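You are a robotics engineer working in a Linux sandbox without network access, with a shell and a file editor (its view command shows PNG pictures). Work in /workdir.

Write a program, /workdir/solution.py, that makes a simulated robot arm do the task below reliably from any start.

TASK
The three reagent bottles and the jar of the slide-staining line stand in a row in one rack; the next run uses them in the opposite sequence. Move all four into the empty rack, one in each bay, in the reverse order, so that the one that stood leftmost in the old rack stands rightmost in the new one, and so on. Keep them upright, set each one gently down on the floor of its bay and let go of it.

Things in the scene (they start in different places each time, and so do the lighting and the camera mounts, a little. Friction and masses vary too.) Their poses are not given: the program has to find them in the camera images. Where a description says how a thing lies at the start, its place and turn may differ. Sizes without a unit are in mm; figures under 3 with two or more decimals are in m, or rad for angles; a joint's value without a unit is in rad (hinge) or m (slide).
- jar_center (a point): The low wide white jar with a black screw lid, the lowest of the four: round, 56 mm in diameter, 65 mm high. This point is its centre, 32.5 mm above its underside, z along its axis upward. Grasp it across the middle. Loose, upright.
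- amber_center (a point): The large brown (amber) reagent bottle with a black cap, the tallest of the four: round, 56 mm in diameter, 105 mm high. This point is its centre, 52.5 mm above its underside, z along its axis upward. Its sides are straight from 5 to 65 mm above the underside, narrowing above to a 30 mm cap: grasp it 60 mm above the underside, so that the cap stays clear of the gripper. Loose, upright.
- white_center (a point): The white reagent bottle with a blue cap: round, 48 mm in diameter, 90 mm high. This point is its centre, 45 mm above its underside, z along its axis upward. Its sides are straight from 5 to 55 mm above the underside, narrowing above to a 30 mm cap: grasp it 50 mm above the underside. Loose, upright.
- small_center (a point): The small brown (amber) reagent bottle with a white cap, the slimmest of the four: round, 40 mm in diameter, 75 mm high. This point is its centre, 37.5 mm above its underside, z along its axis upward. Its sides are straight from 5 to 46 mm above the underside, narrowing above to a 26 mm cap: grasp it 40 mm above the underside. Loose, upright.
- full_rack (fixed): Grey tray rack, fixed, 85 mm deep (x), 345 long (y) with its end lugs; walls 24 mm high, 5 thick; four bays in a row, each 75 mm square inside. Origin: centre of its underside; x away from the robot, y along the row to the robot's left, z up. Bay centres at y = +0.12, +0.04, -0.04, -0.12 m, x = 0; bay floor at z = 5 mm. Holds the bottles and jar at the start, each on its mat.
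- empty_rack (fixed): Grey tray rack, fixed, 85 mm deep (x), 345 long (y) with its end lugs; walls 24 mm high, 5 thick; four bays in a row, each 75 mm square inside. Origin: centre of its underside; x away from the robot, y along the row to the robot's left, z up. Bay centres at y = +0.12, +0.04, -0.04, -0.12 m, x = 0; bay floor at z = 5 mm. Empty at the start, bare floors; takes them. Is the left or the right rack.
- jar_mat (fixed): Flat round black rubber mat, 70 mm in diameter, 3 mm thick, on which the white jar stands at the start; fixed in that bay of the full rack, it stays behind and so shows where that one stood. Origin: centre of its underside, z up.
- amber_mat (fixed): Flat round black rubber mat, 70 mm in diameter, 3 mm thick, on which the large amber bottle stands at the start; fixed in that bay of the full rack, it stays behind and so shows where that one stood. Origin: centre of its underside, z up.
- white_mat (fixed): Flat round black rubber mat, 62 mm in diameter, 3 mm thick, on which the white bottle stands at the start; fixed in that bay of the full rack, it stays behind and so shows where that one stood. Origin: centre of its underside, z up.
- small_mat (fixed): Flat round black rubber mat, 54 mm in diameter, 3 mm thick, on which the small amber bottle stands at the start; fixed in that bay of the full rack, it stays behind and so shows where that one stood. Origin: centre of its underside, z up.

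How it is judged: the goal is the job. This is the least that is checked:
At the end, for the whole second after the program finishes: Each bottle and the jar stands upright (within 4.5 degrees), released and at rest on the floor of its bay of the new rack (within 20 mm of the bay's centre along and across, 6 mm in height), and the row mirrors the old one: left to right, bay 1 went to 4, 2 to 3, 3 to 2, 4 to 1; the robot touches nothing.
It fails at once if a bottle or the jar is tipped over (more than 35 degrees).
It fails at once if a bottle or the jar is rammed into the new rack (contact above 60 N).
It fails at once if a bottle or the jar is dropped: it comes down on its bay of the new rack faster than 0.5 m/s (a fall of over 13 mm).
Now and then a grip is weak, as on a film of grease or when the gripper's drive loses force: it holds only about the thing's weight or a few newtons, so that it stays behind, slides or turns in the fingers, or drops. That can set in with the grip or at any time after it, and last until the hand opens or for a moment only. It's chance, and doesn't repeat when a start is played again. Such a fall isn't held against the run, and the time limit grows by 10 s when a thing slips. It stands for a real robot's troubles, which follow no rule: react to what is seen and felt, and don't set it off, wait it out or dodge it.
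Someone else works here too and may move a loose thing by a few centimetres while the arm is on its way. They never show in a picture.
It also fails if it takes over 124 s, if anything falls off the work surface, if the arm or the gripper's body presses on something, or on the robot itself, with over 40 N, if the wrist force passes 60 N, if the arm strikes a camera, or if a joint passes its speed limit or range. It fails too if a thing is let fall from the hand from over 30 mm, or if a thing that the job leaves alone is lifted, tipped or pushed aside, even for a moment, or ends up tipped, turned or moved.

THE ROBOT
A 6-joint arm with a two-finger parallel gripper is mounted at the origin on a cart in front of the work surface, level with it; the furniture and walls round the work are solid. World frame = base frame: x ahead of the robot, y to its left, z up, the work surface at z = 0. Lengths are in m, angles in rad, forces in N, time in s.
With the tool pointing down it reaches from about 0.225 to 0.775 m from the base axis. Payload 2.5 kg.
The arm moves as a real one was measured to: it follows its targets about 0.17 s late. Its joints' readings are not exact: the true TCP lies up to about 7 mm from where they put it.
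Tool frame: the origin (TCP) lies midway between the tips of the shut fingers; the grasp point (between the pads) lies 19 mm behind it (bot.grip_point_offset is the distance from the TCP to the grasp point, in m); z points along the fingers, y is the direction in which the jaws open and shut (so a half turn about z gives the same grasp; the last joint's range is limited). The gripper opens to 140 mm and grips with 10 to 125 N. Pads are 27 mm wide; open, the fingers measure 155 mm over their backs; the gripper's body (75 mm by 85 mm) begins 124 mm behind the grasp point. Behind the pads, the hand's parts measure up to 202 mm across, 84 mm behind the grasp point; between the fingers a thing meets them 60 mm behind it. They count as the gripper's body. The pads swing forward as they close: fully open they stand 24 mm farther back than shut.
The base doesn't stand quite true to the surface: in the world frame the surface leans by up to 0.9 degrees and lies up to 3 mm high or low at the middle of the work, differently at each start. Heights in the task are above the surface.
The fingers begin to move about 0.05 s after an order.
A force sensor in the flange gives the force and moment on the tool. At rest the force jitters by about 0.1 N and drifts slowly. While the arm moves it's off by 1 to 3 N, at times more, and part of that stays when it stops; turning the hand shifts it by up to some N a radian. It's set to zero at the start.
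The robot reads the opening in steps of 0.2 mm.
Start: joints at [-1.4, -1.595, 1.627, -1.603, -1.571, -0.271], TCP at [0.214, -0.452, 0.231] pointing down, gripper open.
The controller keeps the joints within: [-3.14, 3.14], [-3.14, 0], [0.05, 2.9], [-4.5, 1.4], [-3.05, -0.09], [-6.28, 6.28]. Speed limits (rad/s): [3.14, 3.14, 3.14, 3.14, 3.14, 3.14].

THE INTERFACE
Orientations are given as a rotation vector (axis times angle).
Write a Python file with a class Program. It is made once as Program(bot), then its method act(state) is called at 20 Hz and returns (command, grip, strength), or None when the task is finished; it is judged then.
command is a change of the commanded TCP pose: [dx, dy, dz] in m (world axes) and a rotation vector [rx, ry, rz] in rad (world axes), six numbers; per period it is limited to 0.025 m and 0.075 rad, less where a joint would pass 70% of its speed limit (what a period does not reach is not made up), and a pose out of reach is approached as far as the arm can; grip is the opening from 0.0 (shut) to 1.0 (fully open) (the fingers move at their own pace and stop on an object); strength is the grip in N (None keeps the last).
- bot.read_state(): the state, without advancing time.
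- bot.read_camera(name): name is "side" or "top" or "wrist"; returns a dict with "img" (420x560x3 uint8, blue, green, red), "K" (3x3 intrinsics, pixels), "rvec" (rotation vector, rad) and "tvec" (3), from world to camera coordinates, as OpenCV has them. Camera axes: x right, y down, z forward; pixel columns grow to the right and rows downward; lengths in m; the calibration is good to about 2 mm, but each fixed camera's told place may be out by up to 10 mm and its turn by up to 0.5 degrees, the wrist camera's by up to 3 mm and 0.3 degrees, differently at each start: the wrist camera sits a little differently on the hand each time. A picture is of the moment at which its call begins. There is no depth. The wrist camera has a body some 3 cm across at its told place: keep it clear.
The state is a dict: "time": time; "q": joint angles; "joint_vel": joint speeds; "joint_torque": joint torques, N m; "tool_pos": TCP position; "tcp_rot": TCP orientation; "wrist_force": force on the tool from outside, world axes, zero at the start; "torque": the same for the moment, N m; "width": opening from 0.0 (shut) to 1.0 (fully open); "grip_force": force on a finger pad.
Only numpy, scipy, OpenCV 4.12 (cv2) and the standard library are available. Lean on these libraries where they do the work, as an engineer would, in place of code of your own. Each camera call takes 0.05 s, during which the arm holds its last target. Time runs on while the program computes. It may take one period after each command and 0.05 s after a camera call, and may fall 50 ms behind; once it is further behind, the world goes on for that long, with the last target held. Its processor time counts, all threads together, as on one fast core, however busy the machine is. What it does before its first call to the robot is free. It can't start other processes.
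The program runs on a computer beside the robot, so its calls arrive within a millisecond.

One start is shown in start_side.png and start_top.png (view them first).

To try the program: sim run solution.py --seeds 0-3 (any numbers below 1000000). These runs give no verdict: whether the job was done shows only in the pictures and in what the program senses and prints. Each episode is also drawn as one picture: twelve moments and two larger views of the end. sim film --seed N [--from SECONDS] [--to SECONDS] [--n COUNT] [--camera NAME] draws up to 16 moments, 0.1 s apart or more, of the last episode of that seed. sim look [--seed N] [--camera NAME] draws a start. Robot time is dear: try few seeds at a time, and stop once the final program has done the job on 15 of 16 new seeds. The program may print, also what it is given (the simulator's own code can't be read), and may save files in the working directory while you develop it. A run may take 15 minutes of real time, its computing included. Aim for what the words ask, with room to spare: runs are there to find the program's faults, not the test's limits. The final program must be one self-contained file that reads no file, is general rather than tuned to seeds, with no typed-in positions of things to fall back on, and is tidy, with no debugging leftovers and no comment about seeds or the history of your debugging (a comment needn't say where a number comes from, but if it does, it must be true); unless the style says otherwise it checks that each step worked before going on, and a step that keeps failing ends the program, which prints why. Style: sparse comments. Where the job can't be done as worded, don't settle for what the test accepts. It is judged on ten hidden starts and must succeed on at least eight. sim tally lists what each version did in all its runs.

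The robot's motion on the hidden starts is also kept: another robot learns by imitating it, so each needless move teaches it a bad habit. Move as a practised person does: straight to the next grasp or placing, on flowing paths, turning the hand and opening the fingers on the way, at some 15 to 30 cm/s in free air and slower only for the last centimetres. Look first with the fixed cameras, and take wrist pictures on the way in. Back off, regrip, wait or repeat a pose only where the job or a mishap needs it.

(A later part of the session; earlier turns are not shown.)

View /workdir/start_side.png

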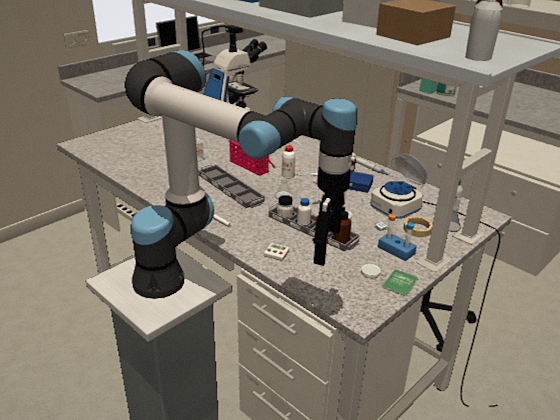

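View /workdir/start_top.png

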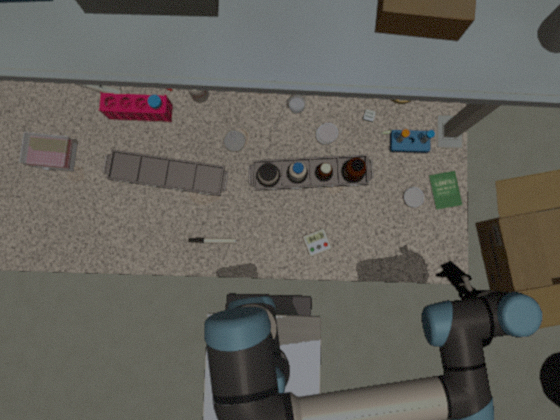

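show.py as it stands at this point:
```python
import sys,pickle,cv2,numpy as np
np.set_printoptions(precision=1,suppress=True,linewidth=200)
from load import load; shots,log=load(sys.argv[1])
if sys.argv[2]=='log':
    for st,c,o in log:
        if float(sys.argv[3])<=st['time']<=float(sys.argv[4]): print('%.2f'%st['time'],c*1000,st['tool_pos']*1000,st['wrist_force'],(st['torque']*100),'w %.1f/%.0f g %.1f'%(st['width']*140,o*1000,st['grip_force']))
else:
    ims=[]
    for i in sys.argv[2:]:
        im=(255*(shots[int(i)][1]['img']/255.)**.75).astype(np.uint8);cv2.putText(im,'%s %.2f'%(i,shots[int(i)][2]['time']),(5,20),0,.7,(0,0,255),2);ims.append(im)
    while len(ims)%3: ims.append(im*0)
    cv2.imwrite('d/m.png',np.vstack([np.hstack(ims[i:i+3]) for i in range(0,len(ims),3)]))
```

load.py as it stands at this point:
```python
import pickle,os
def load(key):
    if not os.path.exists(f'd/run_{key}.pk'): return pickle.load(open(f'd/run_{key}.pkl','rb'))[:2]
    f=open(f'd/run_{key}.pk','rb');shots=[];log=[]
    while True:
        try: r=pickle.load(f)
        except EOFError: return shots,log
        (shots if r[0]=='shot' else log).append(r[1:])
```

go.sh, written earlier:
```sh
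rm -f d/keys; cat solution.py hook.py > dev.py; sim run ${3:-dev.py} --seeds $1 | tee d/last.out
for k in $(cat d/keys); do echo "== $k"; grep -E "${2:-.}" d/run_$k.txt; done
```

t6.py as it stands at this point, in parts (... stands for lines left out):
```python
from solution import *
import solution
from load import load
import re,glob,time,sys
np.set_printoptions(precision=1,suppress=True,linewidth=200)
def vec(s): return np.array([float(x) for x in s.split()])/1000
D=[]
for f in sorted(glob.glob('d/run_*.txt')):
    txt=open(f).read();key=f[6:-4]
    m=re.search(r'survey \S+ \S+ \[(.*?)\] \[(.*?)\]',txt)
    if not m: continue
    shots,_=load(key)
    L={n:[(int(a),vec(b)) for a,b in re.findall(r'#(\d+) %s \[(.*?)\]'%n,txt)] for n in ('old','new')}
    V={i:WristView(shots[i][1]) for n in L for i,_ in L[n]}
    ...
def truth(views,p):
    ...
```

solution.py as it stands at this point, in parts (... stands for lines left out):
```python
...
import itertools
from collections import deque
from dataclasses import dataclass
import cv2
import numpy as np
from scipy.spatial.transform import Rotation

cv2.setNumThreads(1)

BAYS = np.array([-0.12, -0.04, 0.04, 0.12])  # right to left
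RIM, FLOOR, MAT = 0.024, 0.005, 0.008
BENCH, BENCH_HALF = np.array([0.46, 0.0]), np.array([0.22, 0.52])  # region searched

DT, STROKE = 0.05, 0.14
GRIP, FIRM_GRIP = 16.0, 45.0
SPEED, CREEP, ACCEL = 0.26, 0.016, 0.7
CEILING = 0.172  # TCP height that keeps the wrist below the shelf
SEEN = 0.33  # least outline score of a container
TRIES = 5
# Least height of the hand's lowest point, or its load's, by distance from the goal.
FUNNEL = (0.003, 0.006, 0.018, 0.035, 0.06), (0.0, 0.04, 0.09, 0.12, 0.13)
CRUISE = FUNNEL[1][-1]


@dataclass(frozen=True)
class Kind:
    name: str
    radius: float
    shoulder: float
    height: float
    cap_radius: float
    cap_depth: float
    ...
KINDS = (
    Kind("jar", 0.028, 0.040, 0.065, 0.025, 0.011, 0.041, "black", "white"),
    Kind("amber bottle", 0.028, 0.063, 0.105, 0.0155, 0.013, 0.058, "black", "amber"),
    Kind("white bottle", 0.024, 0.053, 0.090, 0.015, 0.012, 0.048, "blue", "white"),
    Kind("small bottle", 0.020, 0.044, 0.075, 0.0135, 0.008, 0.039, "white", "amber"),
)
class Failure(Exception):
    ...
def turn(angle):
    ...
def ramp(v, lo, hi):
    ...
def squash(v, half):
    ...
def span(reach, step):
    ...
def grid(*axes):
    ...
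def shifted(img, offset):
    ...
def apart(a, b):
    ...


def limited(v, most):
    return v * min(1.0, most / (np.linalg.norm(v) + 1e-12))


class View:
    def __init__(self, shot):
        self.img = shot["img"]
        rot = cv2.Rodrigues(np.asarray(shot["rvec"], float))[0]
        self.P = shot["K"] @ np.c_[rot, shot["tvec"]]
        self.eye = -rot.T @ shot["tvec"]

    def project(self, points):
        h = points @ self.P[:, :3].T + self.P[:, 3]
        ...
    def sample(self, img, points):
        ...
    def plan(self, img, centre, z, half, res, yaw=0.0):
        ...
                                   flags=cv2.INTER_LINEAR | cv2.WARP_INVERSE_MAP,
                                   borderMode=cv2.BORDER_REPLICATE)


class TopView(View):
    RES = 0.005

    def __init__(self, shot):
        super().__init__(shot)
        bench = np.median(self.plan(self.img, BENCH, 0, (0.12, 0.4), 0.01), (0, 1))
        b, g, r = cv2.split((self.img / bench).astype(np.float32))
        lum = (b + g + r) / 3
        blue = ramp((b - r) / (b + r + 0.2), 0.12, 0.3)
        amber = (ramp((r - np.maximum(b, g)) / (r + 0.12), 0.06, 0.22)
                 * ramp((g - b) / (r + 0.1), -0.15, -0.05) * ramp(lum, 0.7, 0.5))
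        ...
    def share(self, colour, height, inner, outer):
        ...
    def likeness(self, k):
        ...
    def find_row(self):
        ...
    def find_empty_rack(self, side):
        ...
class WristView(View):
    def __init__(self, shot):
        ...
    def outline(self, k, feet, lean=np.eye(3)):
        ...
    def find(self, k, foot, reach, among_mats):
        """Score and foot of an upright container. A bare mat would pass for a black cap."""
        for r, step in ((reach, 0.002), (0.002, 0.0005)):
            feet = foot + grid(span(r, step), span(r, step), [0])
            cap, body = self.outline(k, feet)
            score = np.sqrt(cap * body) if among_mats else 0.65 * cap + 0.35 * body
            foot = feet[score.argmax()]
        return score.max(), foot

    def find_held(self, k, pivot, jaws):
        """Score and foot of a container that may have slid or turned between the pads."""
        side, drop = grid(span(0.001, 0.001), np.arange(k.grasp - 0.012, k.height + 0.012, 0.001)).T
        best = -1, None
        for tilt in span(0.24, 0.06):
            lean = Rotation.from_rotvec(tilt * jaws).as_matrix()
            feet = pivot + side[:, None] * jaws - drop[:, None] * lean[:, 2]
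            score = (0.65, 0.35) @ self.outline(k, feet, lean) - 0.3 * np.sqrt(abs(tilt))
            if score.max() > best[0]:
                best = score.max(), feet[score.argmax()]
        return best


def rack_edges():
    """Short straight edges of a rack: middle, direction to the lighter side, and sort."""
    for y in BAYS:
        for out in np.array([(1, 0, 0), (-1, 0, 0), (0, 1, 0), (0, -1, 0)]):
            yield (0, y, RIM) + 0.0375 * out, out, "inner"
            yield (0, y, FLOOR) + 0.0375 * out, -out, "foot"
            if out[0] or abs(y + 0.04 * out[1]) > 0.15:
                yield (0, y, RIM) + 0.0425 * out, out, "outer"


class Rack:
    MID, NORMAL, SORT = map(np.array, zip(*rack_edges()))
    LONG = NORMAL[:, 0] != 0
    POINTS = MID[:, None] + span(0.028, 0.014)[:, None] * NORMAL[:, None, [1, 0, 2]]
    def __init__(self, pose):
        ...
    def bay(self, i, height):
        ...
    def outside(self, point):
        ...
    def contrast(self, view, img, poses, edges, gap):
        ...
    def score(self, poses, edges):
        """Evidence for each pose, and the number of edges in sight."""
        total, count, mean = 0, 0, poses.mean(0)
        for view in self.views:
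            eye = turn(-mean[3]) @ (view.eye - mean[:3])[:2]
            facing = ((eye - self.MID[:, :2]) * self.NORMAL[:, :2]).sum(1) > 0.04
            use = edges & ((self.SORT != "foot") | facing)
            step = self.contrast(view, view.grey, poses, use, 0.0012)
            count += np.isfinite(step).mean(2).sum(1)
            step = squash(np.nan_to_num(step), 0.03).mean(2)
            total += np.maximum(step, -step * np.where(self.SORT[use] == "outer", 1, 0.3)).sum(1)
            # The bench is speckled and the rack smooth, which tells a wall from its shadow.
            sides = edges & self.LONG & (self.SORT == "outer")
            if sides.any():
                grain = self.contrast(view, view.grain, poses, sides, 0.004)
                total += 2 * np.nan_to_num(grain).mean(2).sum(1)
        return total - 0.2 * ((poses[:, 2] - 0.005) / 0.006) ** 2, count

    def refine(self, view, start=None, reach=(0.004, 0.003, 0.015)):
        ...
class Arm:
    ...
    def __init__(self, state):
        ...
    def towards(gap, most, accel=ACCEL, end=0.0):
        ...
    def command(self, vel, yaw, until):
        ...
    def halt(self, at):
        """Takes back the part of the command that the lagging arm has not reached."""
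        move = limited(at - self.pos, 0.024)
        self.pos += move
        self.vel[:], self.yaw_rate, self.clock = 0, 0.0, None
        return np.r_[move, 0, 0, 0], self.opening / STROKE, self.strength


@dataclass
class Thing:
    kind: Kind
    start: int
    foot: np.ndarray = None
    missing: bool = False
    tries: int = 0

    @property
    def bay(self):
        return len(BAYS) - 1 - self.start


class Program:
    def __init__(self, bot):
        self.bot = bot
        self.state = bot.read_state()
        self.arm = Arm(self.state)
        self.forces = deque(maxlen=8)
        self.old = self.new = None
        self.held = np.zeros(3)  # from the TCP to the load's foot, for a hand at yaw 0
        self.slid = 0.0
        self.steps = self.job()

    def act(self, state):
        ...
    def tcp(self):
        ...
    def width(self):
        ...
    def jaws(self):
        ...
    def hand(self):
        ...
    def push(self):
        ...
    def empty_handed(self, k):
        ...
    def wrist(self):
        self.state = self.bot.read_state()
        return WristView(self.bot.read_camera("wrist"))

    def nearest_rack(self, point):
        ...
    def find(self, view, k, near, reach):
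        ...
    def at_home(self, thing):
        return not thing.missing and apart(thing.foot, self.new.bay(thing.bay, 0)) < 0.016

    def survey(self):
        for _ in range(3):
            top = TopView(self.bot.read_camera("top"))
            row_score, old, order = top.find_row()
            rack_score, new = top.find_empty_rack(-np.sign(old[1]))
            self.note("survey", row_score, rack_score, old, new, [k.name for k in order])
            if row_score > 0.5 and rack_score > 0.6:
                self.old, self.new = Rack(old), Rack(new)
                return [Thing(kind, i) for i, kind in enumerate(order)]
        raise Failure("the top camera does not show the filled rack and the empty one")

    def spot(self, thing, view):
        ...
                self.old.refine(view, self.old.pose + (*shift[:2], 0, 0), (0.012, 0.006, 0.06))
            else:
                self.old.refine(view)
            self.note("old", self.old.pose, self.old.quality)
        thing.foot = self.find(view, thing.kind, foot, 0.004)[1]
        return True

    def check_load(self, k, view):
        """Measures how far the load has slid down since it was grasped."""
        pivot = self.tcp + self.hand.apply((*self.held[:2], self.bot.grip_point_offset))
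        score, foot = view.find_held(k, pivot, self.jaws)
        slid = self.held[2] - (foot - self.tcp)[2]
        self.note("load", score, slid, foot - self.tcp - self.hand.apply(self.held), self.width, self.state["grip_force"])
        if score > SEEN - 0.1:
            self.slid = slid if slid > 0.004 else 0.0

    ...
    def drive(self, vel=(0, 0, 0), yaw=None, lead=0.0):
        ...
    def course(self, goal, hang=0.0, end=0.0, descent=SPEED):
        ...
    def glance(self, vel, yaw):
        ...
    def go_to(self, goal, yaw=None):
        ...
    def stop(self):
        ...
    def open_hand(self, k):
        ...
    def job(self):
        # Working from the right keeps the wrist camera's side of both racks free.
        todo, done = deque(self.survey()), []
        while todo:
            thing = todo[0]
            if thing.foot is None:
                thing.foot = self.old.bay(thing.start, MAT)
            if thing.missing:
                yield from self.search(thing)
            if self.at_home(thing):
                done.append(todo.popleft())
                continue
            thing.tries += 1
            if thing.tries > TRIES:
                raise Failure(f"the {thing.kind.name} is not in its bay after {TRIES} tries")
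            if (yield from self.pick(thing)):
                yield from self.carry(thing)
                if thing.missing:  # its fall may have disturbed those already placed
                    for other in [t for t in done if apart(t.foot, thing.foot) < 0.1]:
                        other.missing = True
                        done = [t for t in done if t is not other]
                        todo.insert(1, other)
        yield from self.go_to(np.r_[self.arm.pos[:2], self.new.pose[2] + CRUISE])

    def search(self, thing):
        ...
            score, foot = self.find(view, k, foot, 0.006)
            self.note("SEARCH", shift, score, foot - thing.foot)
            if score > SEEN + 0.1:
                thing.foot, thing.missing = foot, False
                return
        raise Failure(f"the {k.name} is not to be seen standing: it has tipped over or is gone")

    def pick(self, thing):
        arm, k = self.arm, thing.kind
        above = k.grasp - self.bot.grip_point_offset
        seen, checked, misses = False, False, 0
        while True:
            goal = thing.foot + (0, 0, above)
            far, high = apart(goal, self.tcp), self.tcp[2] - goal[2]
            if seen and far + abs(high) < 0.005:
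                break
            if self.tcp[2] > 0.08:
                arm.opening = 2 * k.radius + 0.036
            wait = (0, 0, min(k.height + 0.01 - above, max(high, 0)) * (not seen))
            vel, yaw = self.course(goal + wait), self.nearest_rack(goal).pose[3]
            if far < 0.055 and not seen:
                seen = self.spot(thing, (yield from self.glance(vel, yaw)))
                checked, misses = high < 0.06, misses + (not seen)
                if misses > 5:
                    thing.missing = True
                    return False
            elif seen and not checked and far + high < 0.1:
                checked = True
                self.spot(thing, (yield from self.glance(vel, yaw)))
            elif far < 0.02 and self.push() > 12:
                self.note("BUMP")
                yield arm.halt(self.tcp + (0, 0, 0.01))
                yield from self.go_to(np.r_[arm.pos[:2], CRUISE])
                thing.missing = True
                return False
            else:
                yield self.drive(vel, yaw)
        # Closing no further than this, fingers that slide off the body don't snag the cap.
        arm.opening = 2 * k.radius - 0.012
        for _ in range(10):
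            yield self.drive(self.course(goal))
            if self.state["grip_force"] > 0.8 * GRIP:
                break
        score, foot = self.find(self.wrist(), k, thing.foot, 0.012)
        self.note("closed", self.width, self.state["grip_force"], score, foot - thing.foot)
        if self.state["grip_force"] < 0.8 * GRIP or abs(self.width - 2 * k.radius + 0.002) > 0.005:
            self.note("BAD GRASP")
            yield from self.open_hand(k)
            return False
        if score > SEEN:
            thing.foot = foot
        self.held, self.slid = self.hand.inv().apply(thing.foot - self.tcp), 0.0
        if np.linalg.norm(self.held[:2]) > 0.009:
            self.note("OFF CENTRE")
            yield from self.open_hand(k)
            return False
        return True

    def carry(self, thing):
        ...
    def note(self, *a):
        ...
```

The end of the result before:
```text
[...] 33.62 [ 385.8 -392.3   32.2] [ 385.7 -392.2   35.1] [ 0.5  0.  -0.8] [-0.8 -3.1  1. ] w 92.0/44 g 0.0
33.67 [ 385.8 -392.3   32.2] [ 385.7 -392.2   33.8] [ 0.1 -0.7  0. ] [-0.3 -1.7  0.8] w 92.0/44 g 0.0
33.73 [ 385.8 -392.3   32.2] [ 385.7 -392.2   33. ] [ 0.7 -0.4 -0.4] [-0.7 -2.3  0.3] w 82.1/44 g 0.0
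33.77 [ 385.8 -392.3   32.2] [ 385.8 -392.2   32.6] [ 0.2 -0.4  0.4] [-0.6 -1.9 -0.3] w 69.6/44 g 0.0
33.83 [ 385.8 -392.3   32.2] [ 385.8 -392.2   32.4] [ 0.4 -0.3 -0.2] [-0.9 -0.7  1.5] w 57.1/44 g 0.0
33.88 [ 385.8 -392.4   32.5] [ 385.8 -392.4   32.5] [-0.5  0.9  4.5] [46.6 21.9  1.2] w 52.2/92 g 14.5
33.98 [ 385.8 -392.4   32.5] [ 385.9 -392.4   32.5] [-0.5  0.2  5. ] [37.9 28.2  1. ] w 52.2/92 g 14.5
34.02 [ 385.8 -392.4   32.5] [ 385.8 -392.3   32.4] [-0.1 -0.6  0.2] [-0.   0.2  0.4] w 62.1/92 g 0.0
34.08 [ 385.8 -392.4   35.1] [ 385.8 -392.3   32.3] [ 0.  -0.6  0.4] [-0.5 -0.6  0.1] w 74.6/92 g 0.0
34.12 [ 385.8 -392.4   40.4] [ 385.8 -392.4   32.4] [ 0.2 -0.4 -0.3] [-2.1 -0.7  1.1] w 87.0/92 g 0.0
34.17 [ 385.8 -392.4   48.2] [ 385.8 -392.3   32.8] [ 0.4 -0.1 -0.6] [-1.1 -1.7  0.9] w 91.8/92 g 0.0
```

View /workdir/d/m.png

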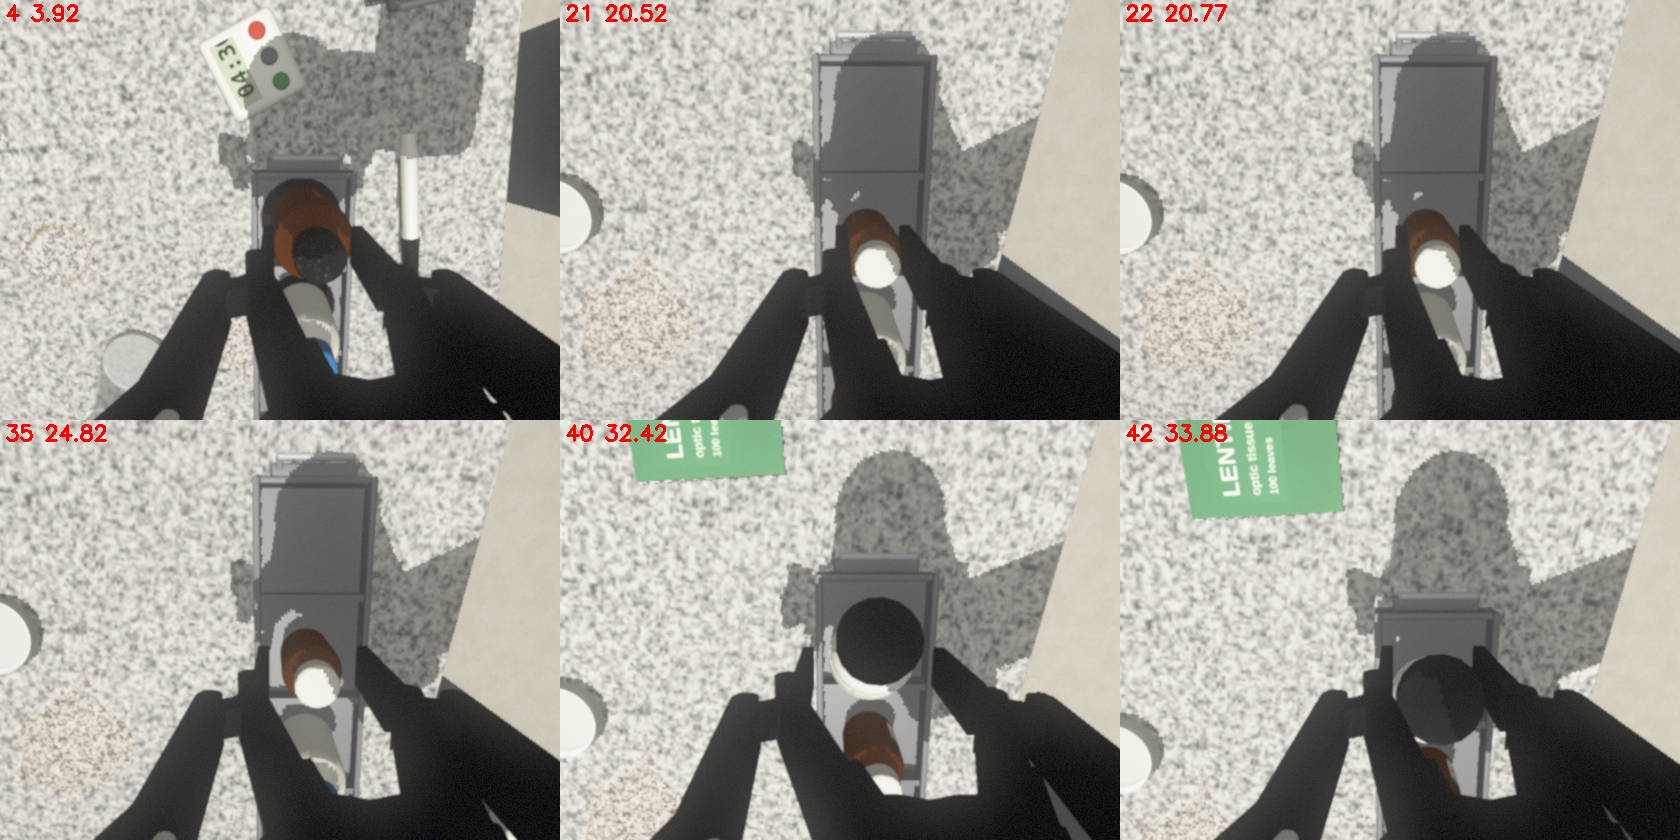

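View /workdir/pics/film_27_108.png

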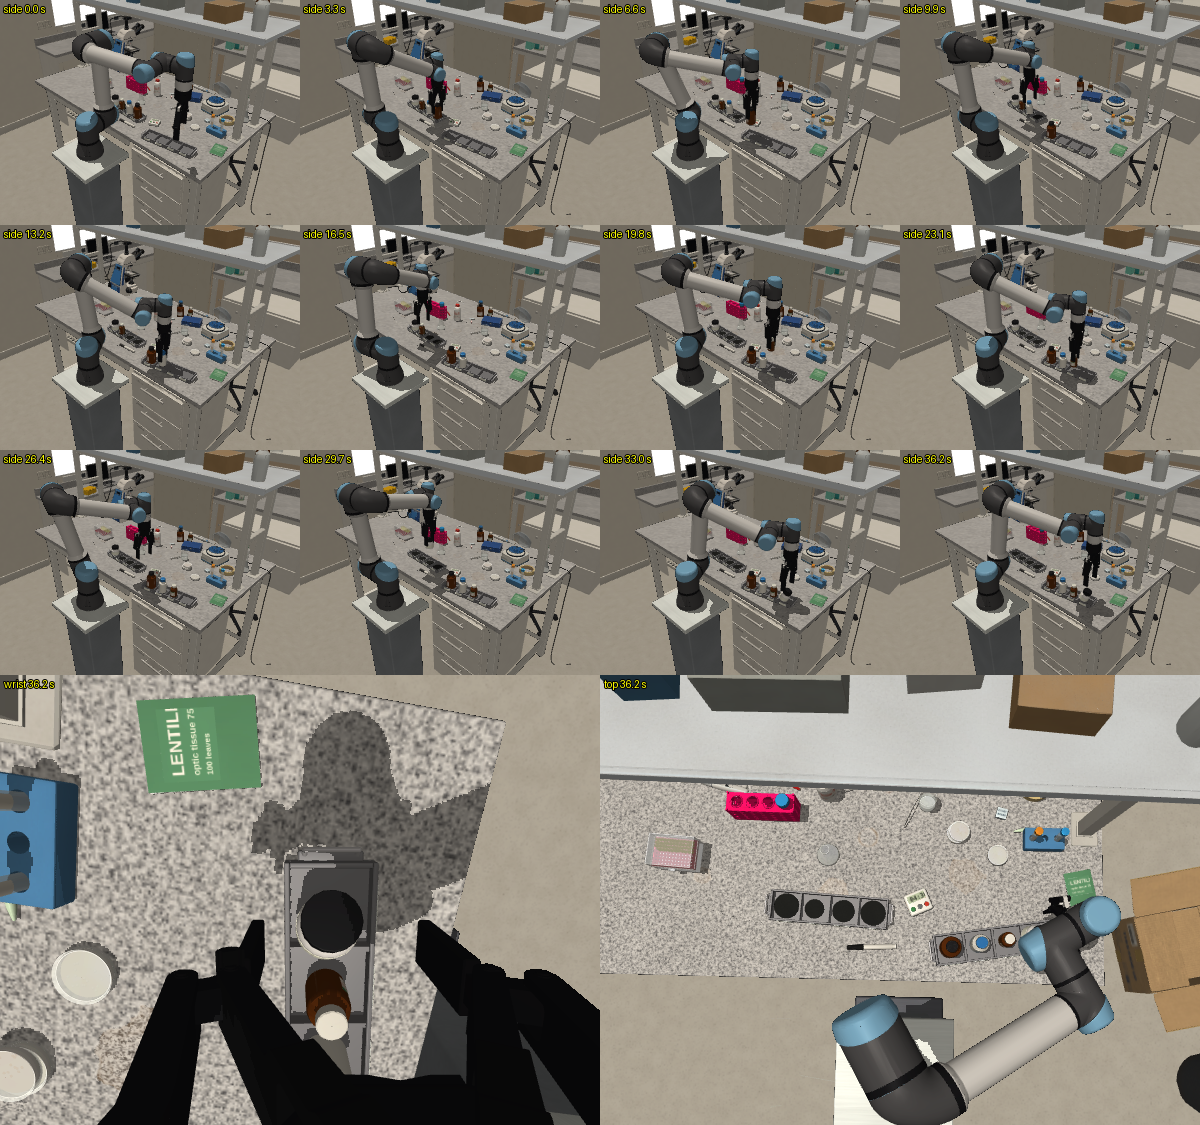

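```bash
cd /workdir; python3 - <<'E'
s=open('solution.py').read()
a=s.index("    def find_held");b=s.index("def rack_edges")
s=s[:a]+'''    def find_held(self, k, pivot, jaws):
        """Score, foot and tilt of a container that may have slid or turned between the pads."""
        side, drop = grid(span(0.001, 0.001), np.arange(k.grasp - 0.012, k.height + 0.012, 0.001)).T
        best = -1, None, 0.0
        for tilt in span(0.45, 0.09):
            lean = Rotation.from_rotvec(tilt * jaws).as_matrix()
            feet = pivot + side[:, None] * jaws - drop[:, None] * lean[:, 2]
            score = (0.65, 0.35) @ self.outline(k, feet, lean) - 0.09 * (tilt != 0)
            if score.max() > best[0]:
                best = score.max(), feet[score.argmax()], abs(tilt)
        return best


'''+s[b:]
s=s.replace('''class Program:
''','''@dataclass
class Load:
    """A container in the hand. `foot` leads from the TCP to its foot, in the hand's frame."""
    kind: Kind
    origin: np.ndarray
    width: float
    foot: np.ndarray
    shift: tuple = (0, 0, 0)
    tilt: float = 0.0
    slipped: bool = False


class Program:
''')
s=s.replace('''        self.held = np.zeros(3)  # from the TCP to the load's foot, for a hand at yaw 0
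        self.slid = 0.0
''','')
s=s.replace('''        return not thing.missing and apart(thing.foot, self.new.bay(thing.bay, 0)) < 0.016''',
'''        play = min(0.016, 0.04 - thing.kind.radius)
        return apart(thing.foot, self.new.bay(thing.bay, 0)) < play''')
a=s.index("    def check_load");b=s.index("    # Moving")
s=s[:a]+'''    def check_load(self, load, view):
        """Measures how the load has slid or turned since it was grasped."""
        pivot = self.tcp + self.hand.apply((*load.foot[:2], self.bot.grip_point_offset))
        score, foot, tilt = view.find_held(load.kind, pivot, self.jaws)
        shift = self.hand.inv().apply(foot - self.tcp) - load.foot
        self.note("load", score, shift, tilt, self.width, self.state["grip_force"])
        if score < SEEN - 0.1:
            return
        if tilt > 0.15:
            load.shift, load.tilt = shift - (0, 0, load.kind.radius * np.sin(tilt)), tilt
        else:
            load.shift, load.tilt = (0, 0, shift[2] if shift[2] < -0.004 else 0), 0.0

    def feels_slip(self, load):
        return abs(self.width - load.width) > 0.0003 or abs(self.state["grip_force"] - GRIP) > 2.5

'''+s[b:]
s=s.replace('''            if (yield from self.pick(thing)):
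                yield from self.carry(thing)
                if thing.missing:  # its fall may have disturbed those already placed
                    for other in [t for t in done if apart(t.foot, thing.foot) < 0.1]:
                        other.missing = True
                        done = [t for t in done if t is not other]
                        todo.insert(1, other)
''','''            load = (yield from self.grasp(thing)) if (yield from self.approach(thing)) else None
            if load:
                yield from self.carry(thing, load)
            if load and thing.missing:  # its fall may have disturbed those already placed
                for other in [t for t in done if apart(t.foot, thing.foot) < 0.1]:
                    other.missing = True
                    done.remove(other)
                    todo.insert(1, other)
''')
s=s.replace("@dataclass\nclass Thing","@dataclass(eq=False)\nclass Thing")
s=s.replace("    def pick(self, thing):\n",'    def approach(self, thing):\n        """Brings the open fingers round the thing. Returns whether that worked."""\n')
s=s.replace("            if seen and far + abs(high) < 0.005:\n                break","            if seen and far + abs(high) < 0.005:\n                return True")
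a=s.index("        # Closing no further")
s=s[:a]+'''
    def grasp(self, thing):
        """Closes the fingers. Returns the load, or lets go again if the grip is not sound."""
        k = thing.kind
        # Closing no further than this, fingers that slide off the body don't snag the cap.
        self.arm.opening = 2 * k.radius - 0.012
        for _ in range(10):
            yield self.drive()
            if self.state["grip_force"] > 0.85 * GRIP:
                break
        score, foot = self.find(self.wrist(), k, thing.foot, 0.012)
        self.note("closed", self.width, self.state["grip_force"], score, foot - thing.foot)
        if score > SEEN:
            thing.foot = foot
        if (self.state["grip_force"] > 0.85 * GRIP and -0.007 < self.width - 2 * k.radius < 0.003
                and apart(thing.foot, self.tcp) < 0.009):
            return Load(k, thing.foot, self.width, self.hand.inv().apply(thing.foot - self.tcp))
        self.note("BAD GRASP")
        yield from self.open_hand(k)
        return None

    def carry(self, thing, load):
        """Takes the load to its bay, or back down if it slips as it is lifted, and lets go."""
        bay = thing.bay
        for _ in range(4):
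            outcome = yield from self.bring(load, bay)
            self.note("outcome", outcome)
            if outcome == "slipping":
                bay = None
            elif outcome == "blocked":
                yield from self.go_to(self.tcp + (0, 0, 0.08))
                bay, self.new.known = thing.bay, False
            else:
                break
        else:
            raise Failure(f"something is in the way of the {thing.kind.name} in its bay")
        if outcome == "lost":
            thing.foot, thing.missing = self.tcp, True
            yield from self.stop()
            yield from self.open_hand(thing.kind)
            return
        yield from self.open_hand(thing.kind)
        view = self.wrist()
        score, foot = self.find(view, thing.kind, self.tcp, 0.02)
        self.note("placed", score, foot - self.new.bay(thing.bay, FLOOR))
        thing.foot, thing.missing = (foot, False) if score > SEEN else (self.tcp, True)
        if bay:  # the bays still to fill are in full view
            self.new.refine(view)
            self.note("new", self.new.pose, self.new.quality)

    def bring(self, load, bay):
        """Moves the load onto the floor of a new bay or, if `bay` is None, back to its origin.

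        Returns "down", "blocked", "slipping" (as it is lifted) or "lost".
        """
        arm, k = self.arm, load.kind
        sure = bay is None or self.new.known
        looks = deque([0.09] if sure else [0.03] if self.new.views else [0.15, 0.085, 0.03])
        looked, misses = self.state["time"], 0
        while True:
            floor = load.origin if bay is None else self.new.bay(bay, FLOOR)
            foot = self.hand.apply(load.foot + load.shift)
            goal = floor - foot
            far, high, ordered = apart(goal, self.tcp), self.tcp[2] - goal[2], arm.pos[2] - goal[2]
            ready = sure or self.new.known
            slow = 0.1 if not ready else 0.009 if sure and not load.slipped else 0.013
            creeping = ready and far < 0.01 and ordered < slow + 0.001
            descent = np.interp(ordered, (0.025, 0.08), (0.025, SPEED)) if load.slipped else SPEED
            vel = self.course(goal + (0, 0, slow), -foot[2], CREEP, descent)
            if creeping:
                vel = np.r_[arm.towards((goal - arm.pos)[:2], CREEP), -CREEP]
            yaw = self.new.pose[3] if bay is not None and self.tcp[2] + foot[2] > 0.04 else None

            if self.empty_handed(k):
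                return "lost"
            # A weak grip lets the fingers slide down without a noticeable force.
            if far < 0.02 and (self.push() > (3.5 if high < 0.016 else 8) or high < -0.014):
                self.note("touch", high, self.push())
                return "down" if high < 0.006 or (yield from self.is_on_floor(load, high)) else "blocked"
            if not load.slipped and self.feels_slip(load):
                self.note("SLIP", self.width - load.width, self.state["grip_force"])
                load.slipped, arm.strength, looked = True, FIRM_GRIP, -np.inf
                lifting = apart(arm.pos, load.origin) < 0.02 < far
                if lifting or far < 0.03:
                    yield from self.stop()
                    self.check_load(load, self.wrist())
                    looked = self.state["time"]
                    if lifting and (np.any(load.shift) or self.state["grip_force"] < 0.5 * GRIP):
                        return "slipping"
            elif looks and far < looks[0] and high > 0.06:
                looks.popleft()
                view = yield from self.glance(vel, yaw)
                if not sure:
                    self.new.refine(view, self.new.guess, (0.05, 0.035, 0.06))
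                    self.note("new", self.new.pose, self.new.quality)
                if not looks:
                    self.check_load(load, view)
                    if not (sure or self.new.known):
                        looks.append(0.01)
                        misses += 1
                if misses > TRIES:
                    raise Failure("the wrist camera does not show the empty rack")
            elif load.slipped and not creeping and self.state["time"] > looked + 0.3:
                self.check_load(load, (yield from self.glance(vel, yaw)))
                looked = self.state["time"]
            else:
                yield self.drive(vel, yaw)

    def is_on_floor(self, load, high):
        """Tells an early touch of the floor from one of a wall, which tilts the load."""
        yield self.arm.halt(self.tcp)
        yield self.drive()
        tilt, sunk = load.tilt, load.shift[2]
        self.check_load(load, self.wrist())
        high += load.shift[2] - sunk
        return load.tilt < tilt + 0.1 and high < (0.025 if load.slipped or tilt else 0.012)

    def note(self, *a):
        pass
'''
s=s.replace("            self.note(\"survey\"","            self.note(\"survey\"")
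open('solution.py','w').write(s)
E
cat > inject.py <<'E'
Hooked=Program
class Program(Hooked):
    def __init__(s,bot): super().__init__(bot); s.fault=None; s.until=-1
    def grasp(s,t):
        ok=yield from super().grasp(t)
        s.t=t; s.z0=s.tcp[2]; s.fault=FAULTS[t.start] if ok and t.tries==1 else None
        if s.fault=='rim': s.new.pose=s.new.pose+(0,0.016,0,0)
        if s.fault=='rimx': s.new.pose=s.new.pose+(0.018,0,0,0)
        return ok
    def act(s,st):
        r=super().act(st)
        if r is None: return r
        z=st['tool_pos'][2]
        if s.fault:
            far=apart(s.tcp,s.new.bay(s.t.bay,0))
            dur={'stay':.35*(z>s.z0+.002),'late':.2*(far<.01 and z<s.z0+.06),'mid':.35*(s.old.outside(s.tcp)>.03 and s.new.outside(s.tcp)>.03),'early':.35*(z>s.z0+.07)}.get(s.fault,0)
            if dur: s.note('INJECT',s.fault); s.fault=None; s.until=st['time']+dur
        if st['time']<s.until: r=(r[0],(2*s.t.kind.radius+.004)/STROKE,r[2])
        return r
E
(cat solution.py hook.py inject.py; echo "FAULTS=['stay','rim','late','rim']") > dev2.py; bash go.sh 108 'INJ|SLIP|load|placed|touch|SEARCH|outc|BAD|BUMP|closed' dev2.py
(cat solution.py hook.py inject.py; echo "FAULTS=['early','rimx','mid','mid']") > dev2.py; bash go.sh 100 'INJ|SLIP|load|placed|touch|SEARCH|outc|BAD|BUMP|closed' dev2.py
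```

```text
seed 108: ran (39.73 s, 0.07 s of it while the program computed)
  peaks (forces smoothed over 0.04 s; joint_speed as a share of its limit): {'wrist_N': 24.74, 'joint_speed': 0.36}
  printed:
    key 73092647
seed 108 drawn, picture: /workdir/pics/film_28_108.png
1 run
== 73092647
3.38 #3 closed 0.0545 15.2959 0.5698 [-0.5  0.   0. ]
3.58 #3 INJECT stay
3.67 #3 SLIP 0.0051 0.0000
3.92 #4 load 0.4858 [ -1.   -0.  -31.5] 0.0000 0.0600 0.0000
3.92 #4 outcome slipping
4.12 #4 touch -0.0017 14.0929
4.12 #4 outcome down
4.28 #5 placed 0.5264 [ 98.6 215.8   4. ]
5.08 #7 closed 0.0547 15.2895 0.5645 [-0.5  0.   0. ]
6.58 #10 load 0.5768 [-0.  -0.  -0.4] 0.0000 0.0545 16.1613
7.92 #10 touch 0.0010 17.7863
7.92 #10 outcome down
8.07 #11 placed 0.5991 [0.2 0.1 0. ]
10.57 #14 closed 0.0460 15.6608 0.6790 [-1.  0.  0.]
10.78 #14 SLIP -0.0007 15.9773
11.03 #15 load 0.6705 [ 0.  -0.  -3.6] 0.0000 0.0446 28.0528
11.43 #16 load 0.6550 [-0.   0.  -3.6] 0.0000 0.0448 24.6462
11.82 #17 load 0.5476 [-1.   0.  -5.6] 0.0000 0.0448 24.6519
12.22 #18 load 0.4702 [-1.  -0.  -4.6] 0.0000 0.0448 24.6460
12.62 #19 load 0.4728 [-1.   0.  -5.6] 0.0000 0.0448 24.6449
12.78 #20 load 0.5859 [-1.  -0.  -4.6] 0.0000 0.0448 24.6432
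13.03 #21 load 0.5205 [-1.  -0.  -4.6] 0.0000 0.0448 24.6502
13.43 #22 load 0.6195 [-1.  -0.  -3.6] 0.0000 0.0448 24.6435
13.82 #23 load 0.6440 [-0.  -0.  -3.6] 0.0000 0.0448 24.6466
14.12 #23 touch 0.0163 22.2102
14.22 #24 load 0.5460 [-1.  13.9 -1.7] 0.2700 0.0436 48.8947
14.22 #24 outcome blocked
15.03 #25 load 0.5130 [-1.  10.  -6.7] 0.1800 0.0436 46.8166
15.38 #26 load 0.5208 [-1.  10.  -6.7] 0.1800 0.0436 46.8134
15.78 #27 load 0.5447 [-1.  10.  -6.7] 0.1800 0.0436 46.8053
16.18 #28 load 0.5460 [-1.  10.  -6.7] 0.1800 0.0436 46.8046
17.57 #28 touch -0.0056 11.7265
17.57 #28 outcome down
17.73 #29 placed 0.5395 [ 1.  -5.5  0. ]
20.82 #32 closed 0.0385 16.8855 0.6271 [-1.5  0.   0. ]
23.27 #33 load 0.6322 [-0.  -0.   0.5] 0.0000 0.0385 15.9238
23.77 #33 INJECT late
23.88 #33 SLIP 0.0053 0.0000
24.12 #34 load 0.5504 [  1.   -0.  -19.5] 0.0000 0.0337 42.8057
24.38 #34 touch 0.0029 12.1122
24.38 #34 outcome down
24.52 #35 placed 0.6152 [1.  1.4 0. ]
28.12 #38 closed 0.0542 16.8762 0.5928 [-1.   0.5  0. ]
31.12 #39 load 0.4891 [-0.  -0.  -1.5] 0.0000 0.0542 16.2998
31.93 #39 touch 0.0134 7.6471
32.02 #40 load 0.2665 [ -0.    0.  -21.5] 0.0000 0.0542 16.9957
32.02 #40 outcome down
32.23 #41 placed 0.4828 [  3.4 -20.1   0. ]
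33.73 #43 closed 0.0492 15.2395 0.2525 [-5.  13.5  0. ]
34.33 #44 load 0.0397 [ -1.  -10.9  12.2] 0.3600 0.0492 15.5087
35.08 #44 touch 0.0137 11.0335
35.17 #45 load 0.0198 [ -1.  -10.2  14.1] 0.3600 0.0491 18.1725
35.17 #45 outcome blocked
35.98 #46 load 0.0535 [ -1.  -10.6  13.2] 0.3600 0.0491 16.6391
37.27 #46 touch 0.0065 7.9160
37.38 #47 load 0.0436 [ -1.  -10.6  13.2] 0.3600 0.0491 16.6393
37.38 #47 outcome down
37.58 #48 placed 0.4462 [ 0.1 -4.3  0. ]
seed 100: ran (9.07 s, 0.07 s of it while the program computed)
  peaks (forces smoothed over 0.04 s; joint_speed as a share of its limit): {'wrist_N': 8.76, 'joint_speed': 0.41}
  printed:
    key 81545202
    Stopped: the small bottle is not to be seen standing: it has tipped over or is gone
seed 100 drawn, picture: /workdir/pics/film_29_100.png
1 run
== 81545202
3.73 #3 closed 0.0385 16.9591 0.5700 [-1.  0.  0.]
4.33 #3 INJECT early
4.42 #3 SLIP 0.0051 0.0000
4.47 #4 load 0.4376 [  1.   -0.  -26.5] 0.0000 0.0439 0.0000
4.83 #5 load 0.2830 [ -0.    0.  -39.5] 0.0000 0.0282 0.0000
4.83 #5 outcome lost
5.33 #6 SEARCH None 0.2291 [   7.5   17.5 -167.9]
5.83 #7 SEARCH 0.0000 0.1962 [ -19.   -18.  -167.9]
6.62 #8 SEARCH 0.0900 0.1844 [   7.    21.5 -167.9]
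7.72 #9 SEARCH -0.0700 0.2298 [  65.5  -26.5 -167.9]
```

```bash
cd /workdir; python3 show.py 73092647 24 29 40 41 43 48; cp d/m.png d/m2.png; python3 show.py 81545202 4 5 7; python3 show.py 81545202 log 4.2 5.0; python3 show.py 73092647 log 10.6 11.5
```

View /workdir/d/m2.png

View /workdir/d/m.png

```text
4.22 [498.  123.1 128.5] [504.7 143.1  88.1] [-0.8  1.5  0.2] [15.2 -5.8  0.7] w 38.5/28 g 16.3
4.28 [494.7 112.2 136.1] [503.8 140.3  98.6] [-1.3  1.4  0. ] [17.4 -5.6 -0.2] w 38.5/28 g 16.3
4.33 [491.  100.  142.6] [502.4 135.7 108.5] [-0.9  1.8  0.2] [19.8 -6.   0.8] w 38.5/28 g 16.3
4.38 [487.1  87.6 147.9] [500.5 129.1 117.7] [-1.2  1.7  0. ] [19.3 -5.9  0.6] w 38.5/28 g 16.3
4.42 [481.4  69.  153.5] [497.9 120.6 126.2] [-0.6  2.   0.2] [14.6 -5.3 -0.7] w 43.6/28 g 0.0
4.47 [476.   51.2 164.2] [494.9 110.5 133.8] [0.1 2.1 0.4] [18.8 -5.  -0.9] w 43.9/28 g 0.0
4.58 [472.2  38.8 169.4] [487.9  87.  145.9] [-0.5 -0.5 -0.4] [-3.1 -0.8  0.7] w 43.9/28 g 0.0
4.62 [468.4  26.3 173.1] [484.4  76.3 150.9] [-1.   0.6 -1.4] [12.3 -2.   0.5] w 43.9/28 g 0.0
4.67 [464.6  13.9 175.4] [480.8  64.5 156.8] [-0.5  0.8 -0. ] [ 5.7 -1.4  0.3] w 43.9/28 g 0.0
4.72 [460.8   1.5 176.6] [477.2  52.2 162.5] [-0.7 -0.   0.3] [ 1.8 -2.   0.1] w 43.9/28 g 0.0
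4.78 [455.  -17.2 177.1] [473.5  39.8 167.2] [-0.9  0.6  0.8] [ 1.8 -1.2  1.1] w 34.0/28 g 0.0
4.83 [462.3   5.1 174. ] [469.7  27.3 170.9] [-0.4  1.   0.8] [11.  -3.7  0.7] w 28.2/28 g 0.0
4.92 [462.3   5.1 174. ] [461.9   2.  175.1] [-2.  -3.4  1. ] [-61.7  17.6  -0.2] w 28.0/28 g 0.0
4.97 [462.3   5.1 174. ] [460.4  -2.7 175.6] [-1.9 -3.1  0.8] [-45.4  13.7   1.2] w 28.0/28 g 0.0
10.68 [439.5 153.2  58.7] [439.5 153.2  46.6] [-3.2 -0.9  8.5] [-15.9 137.4  -1.7] w 46.0/36 g 15.6
10.72 [439.5 153.2  67.9] [439.3 153.2  47.3] [ 0.8 -0.6 -2.1] [ 1.2 -3.3  0.8] w 46.0/36 g 15.9
10.78 [439.4 153.2  58.9] [439.2 153.2  49.9] [-0.1 -0.1 -1.9] [1.6 5.  0.3] w 45.3/36 g 16.0
10.82 [439.4 153.2  58.9] [439.2 153.2  54.4] [ 0.9 -0.8 -1.1] [ 0.6  0.4 -0.3] w 44.6/36 g 28.0
10.88 [439.4 153.2  58.9] [439.8 153.3  58.1] [ 1.5 -0.6  1.3] [  1.7 -10.8   0.7] w 44.6/36 g 28.0
10.93 [439.4 153.2  58.9] [439.8 153.2  59.1] [ 0.7 -0.8 -0.5] [ 0.6 -5.  -0.7] w 44.6/36 g 28.1
10.97 [439.4 153.2  58.9] [439.5 153.2  59.1] [ 1.1 -0.8 -1.1] [ 0.3 -4.4 -0.4] w 44.6/36 g 28.1
11.03 [439.4 153.2  61.5] [439.4 153.2  59. ] [ 1.  -0.7 -1. ] [ 0.7 -4.7  0.3] w 44.6/36 g 28.1
11.12 [439.4 153.2  66.7] [439.3 153.2  58.9] [ 0.9 -0.5 -1.2] [ 0.7 -5.9 -0.8] w 44.6/36 g 28.1
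11.18 [439.4 153.2  74.6] [439.2 153.2  59.2] [ 1.3 -0.7 -1.9] [ 0.8 -5.5 -0.5] w 44.6/36 g 28.1
11.22 [439.4 153.2  85.1] [439.1 153.2  60.8] [ 1.  -0.3 -2.1] [ 1.  -5.6  0.1] w 44.8/36 g 25.8
11.28 [439.4 153.2  98.1] [439.  153.2  64.1] [ 1.1 -0.6 -2.8] [ 1.3 -5.8 -1.3] w 44.8/36 g 24.8
11.32 [439.4 153.2 111.1] [439.  153.2  69.6] [ 0.8 -0.5 -2.9] [ 1.4 -5.5 -0.2] w 44.8/36 g 24.7
11.38 [438.2 148.2 126. ] [439.1 153.2  77.4] [ 1.1 -1.3 -2.8] [-0.  -3.5  0.3] w 44.8/36 g 24.7
11.43 [436.  138.2 139.6] [439.4 153.1  87.2] [ 1.5  0.1 -2.9] [ 8.4 -7.7 -1.1] w 44.8/36 g 24.6
```

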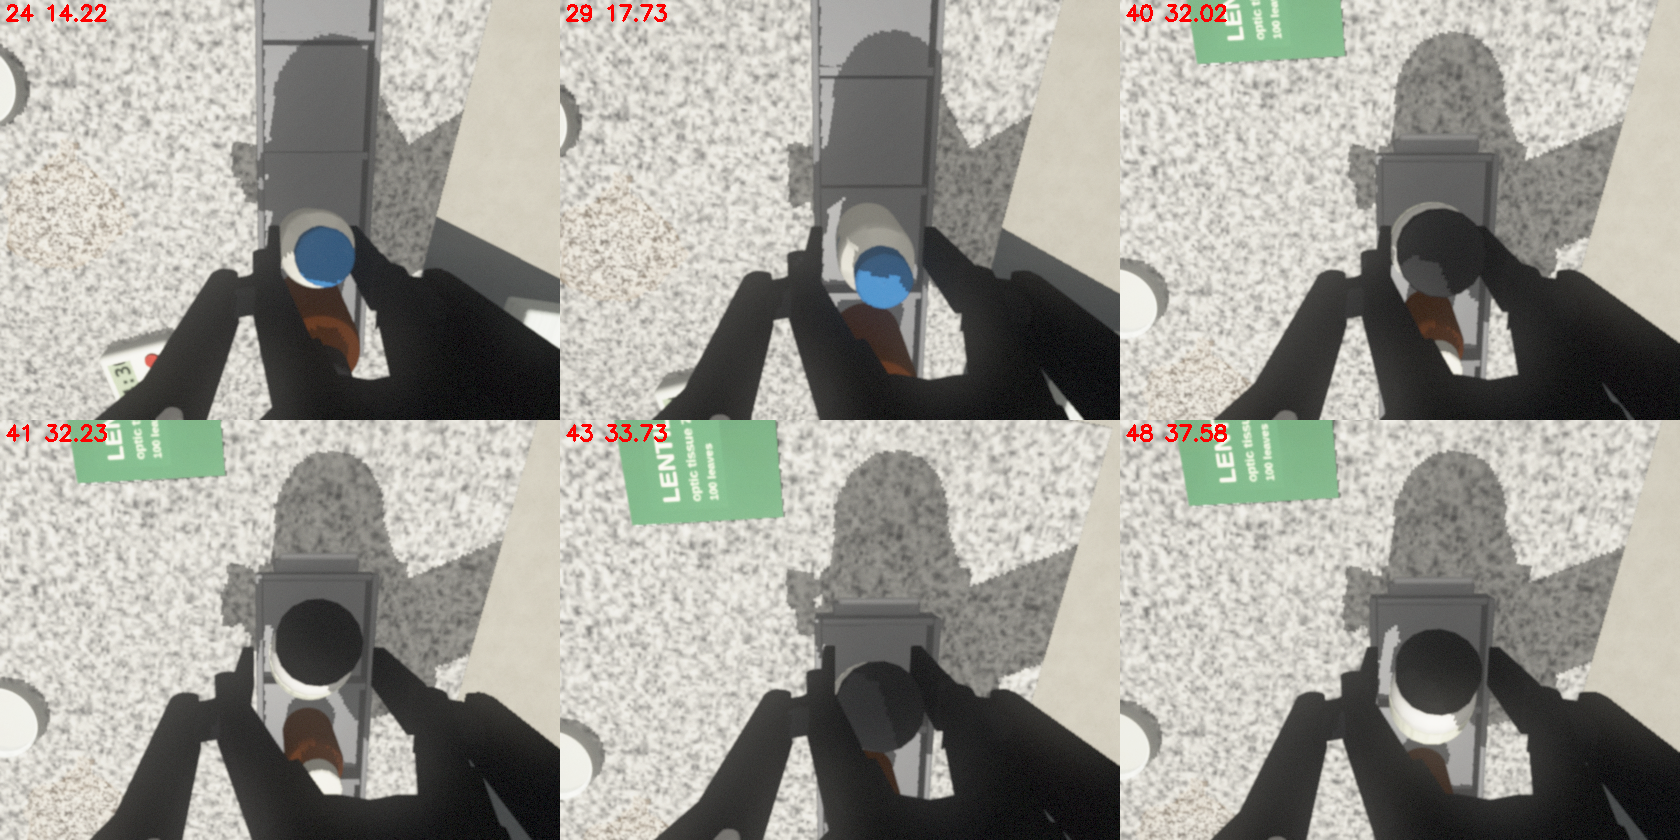

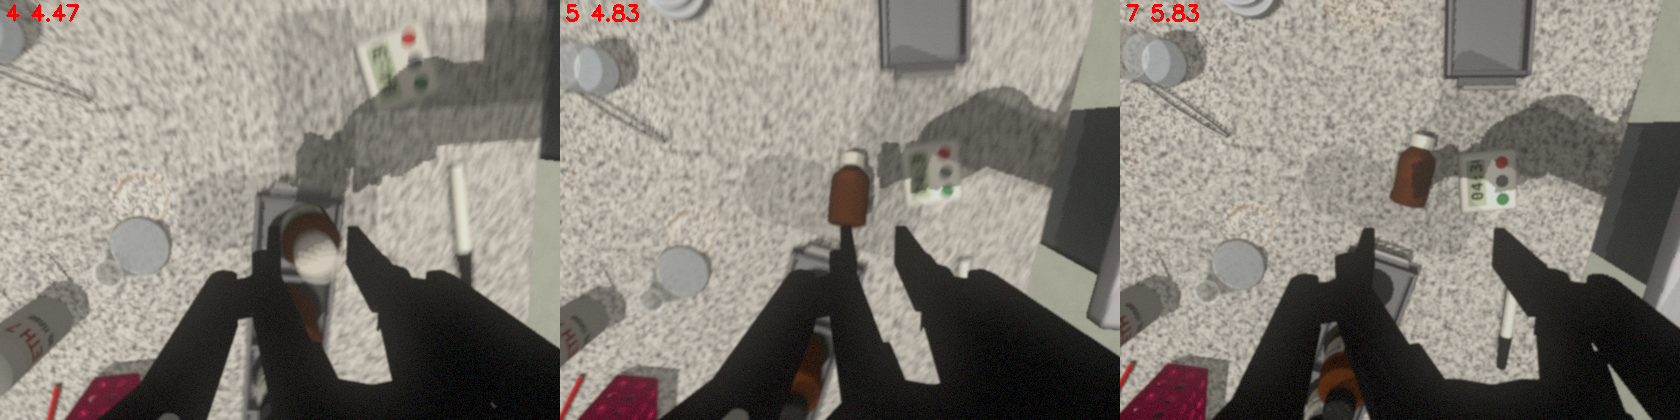

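```bash
cd /workdir; python3 - <<'E'
s=open('solution.py').read()
s=s.replace('''    def find_held(self, k, pivot, jaws):
        """Score, foot and tilt of a container that may have slid or turned between the pads."""
        side, drop = grid(span(0.001, 0.001), np.arange(k.grasp - 0.012, k.height + 0.012, 0.001)).T
''','''    def leans(self, k, foot):
        """Whether a tilted container with its cap in the same place fits clearly better."""
        def fit(tilt):
            lean = Rotation.from_rotvec(tilt).as_matrix()
            feet = foot + k.height * ((0, 0, 1) - lean[:, 2]) * (1, 1, 0)
            return (MIX @ self.outline(k, feet + grid(*[span(0.006, 0.0015)] * 2, (0, 0.006)), lean)).max()
        tilts = [(0.35, 0, 0), (-0.35, 0, 0), (0, 0.35, 0), (0, -0.35, 0)]
        return max(map(fit, tilts)) - fit((0, 0, 0))

    def find_held(self, k, pivot, jaws, drops):
        """Score, foot and tilt of a held container whose foot is one of `drops` below the pads."""
        side, drop = grid(span(0.001, 0.001), drops).T
''')
s=s.replace("(0.65, 0.35) @ self.outline","MIX @ self.outline").replace("0.65 * cap + 0.35 * body","MIX @ (cap, body)")
s=s.replace("TRIES = 5","MIX = np.array([0.65, 0.35])  # weights of cap and body in that score\nTRIES = 5")
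s=s.replace('''    def check_load(self, load, view):
        """Measures how the load has slid or turned since it was grasped."""
        pivot = self.tcp + self.hand.apply((*load.foot[:2], self.bot.grip_point_offset))
        score, foot, tilt = view.find_held(load.kind, pivot, self.jaws)
''','''    def check_load(self, load, view):
        """Measures how the load has slid or turned since it was grasped."""
        pivot = self.tcp + self.hand.apply((*load.foot[:2], self.bot.grip_point_offset))
        slides = np.arange(-0.008, 0.045, 0.001) if load.slipped or not load.knocked else span(0.003, 0.001)
        drops = self.bot.grip_point_offset - load.foot[2] + slides
        score, foot, tilt = view.find_held(load.kind, pivot, self.jaws, drops)
''')
s=s.replace("    slipped: bool = False\n","    slipped: bool = False\n    knocked: bool = False\n")
s=s.replace('''        tilt, sunk = load.tilt, load.shift[2]
''','''        tilt, sunk, load.knocked = load.tilt, load.shift[2], True
''')
s=s.replace("0.5 * GRIP):\n                        return \"slipping\"","0.8 * FIRM_GRIP):\n                        return \"slipping\"")
s=s.replace("[0.03] if self.new.views else [0.15, 0.085, 0.03])","[0.03] if self.new.views else [0.13, 0.06, 0.015])")
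s=s.replace("far < looks[0] and high > 0.06","far < looks[0] and high > 0.05")
s=s.replace('''    def __init__(self, shot):
        super().__init__(shot)
        b, g, r = cv2.split(cv2.Gau''','''    def __init__(self, shot, speed=0.0):
        super().__init__(shot)
        self.weight = 1 / (1 + (speed / 0.15) ** 2)  # pictures taken at speed may be blurred
        b, g, r = cv2.split(cv2.Gau''')
s=s.replace('''return WristView(self.bot.read_camera("wrist"))''','''return WristView(self.bot.read_camera("wrist"), apart(self.arm.pos, self.tcp) / LAG)''')
s=s.replace("DT, STROKE = 0.05, 0.14","DT, LAG, STROKE = 0.05, 0.2, 0.14")
s=s.replace('''        for view in self.views:
            eye = turn''','''        for view in self.views:
            weight = view.weight / np.mean([v.weight for v in self.views])
            eye = turn''')
s=s.replace("count += np.isfinite(step)","count += weight * np.isfinite(step)")
s=s.replace("total += np.maximum(step, -step * np.where(self.SORT[use] == \"outer\", 1, 0.3)).sum(1)","either_way = np.where(self.SORT[use] == \"outer\", 1, 0.3)\n            total += weight * np.maximum(step, -either_way * step).sum(1)")
s=s.replace("total += 2 * np.nan_to_num","total += 2 * weight * np.nan_to_num")
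open('solution.py','w').write(s)
E
cat > t7.py <<'E'
from solution import *
from load import load
import re,glob,time
np.set_printoptions(precision=2,suppress=True,linewidth=200)
for f in sorted(glob.glob('d/run_*.txt')):
    txt=open(f).read();key=f[6:-4]
    if 'spot' not in txt: continue
    shots,_=load(key);out=[]
    for l in txt.splitlines():
        m=re.search(r'spot (jar|\w+ bottle)',l)
        if m: k=[k for k in KINDS if k.name==m[1]][0]
        m=re.search(r'new \[(.*?)\]',l)
        if m: z=float(m[1].split()[2])/1000
        m=re.search(r'#(\d+) placed',l)
        if m:
            _,d,st=shots[int(m[1])];v=WristView(d);s,p=v.find(k,np.r_[st['tool_pos'][:2],z+FLOOR],.02,False);t=time.time()
            out.append('%s#%s %.2f %.2f'%(k.name[:3],m[1],s,v.leans(k,p)));t=time.time()-t
    print(key,out,'%.3f'%t)
E
python3 t7.py
```

```text
69742779 ['jar#7 0.50 0.01', 'amb#12 0.71 -0.27', 'sma#17 0.62 -0.19', 'whi#25 0.49 -0.03'] 0.006
71129181 ['jar#7 0.51 -0.01', 'amb#12 0.65 -0.20', 'sma#17 0.54 -0.12', 'whi#22 0.48 0.04'] 0.006
73092647 ['amb#5 0.52 -0.17', 'amb#11 0.60 -0.22', 'whi#29 0.54 -0.09', 'sma#35 0.62 -0.20', 'jar#41 0.48 -0.01', 'jar#48 0.45 0.02'] 0.005
75081736 ['sma#7 0.71 -0.18', 'amb#12 0.62 -0.26', 'whi#17 0.57 -0.05', 'jar#22 0.47 0.01'] 0.006
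79132693 ['whi#7 0.43 -0.09', 'sma#12 0.55 -0.14', 'jar#17 0.57 -0.11', 'amb#22 0.52 -0.16'] 0.006
79318499 ['whi#7 0.48 -0.06', 'amb#12 0.59 -0.17', 'sma#17 0.54 -0.21', 'jar#22 0.51 -0.07'] 0.006
79616772 ['whi#7 0.58 -0.12', 'sma#12 0.68 -0.22', 'amb#17 0.62 -0.23', 'jar#22 0.58 -0.15'] 0.006
80019886 ['jar#7 0.46 0.01', 'whi#12 0.53 -0.01', 'amb#17 0.69 -0.22', 'sma#22 0.64 -0.14'] 0.006
80128978 ['amb#11 0.70 -0.23', 'whi#16 0.53 -0.03', 'jar#21 0.52 -0.03', 'sma#26 0.58 -0.22'] 0.006
81545202 [] 0.006
81975885 ['sma#7 0.60 -0.14', 'whi#12 0.47 -0.07', 'jar#17 0.48 0.01', 'amb#22 0.57 -0.17'] 0.006
```

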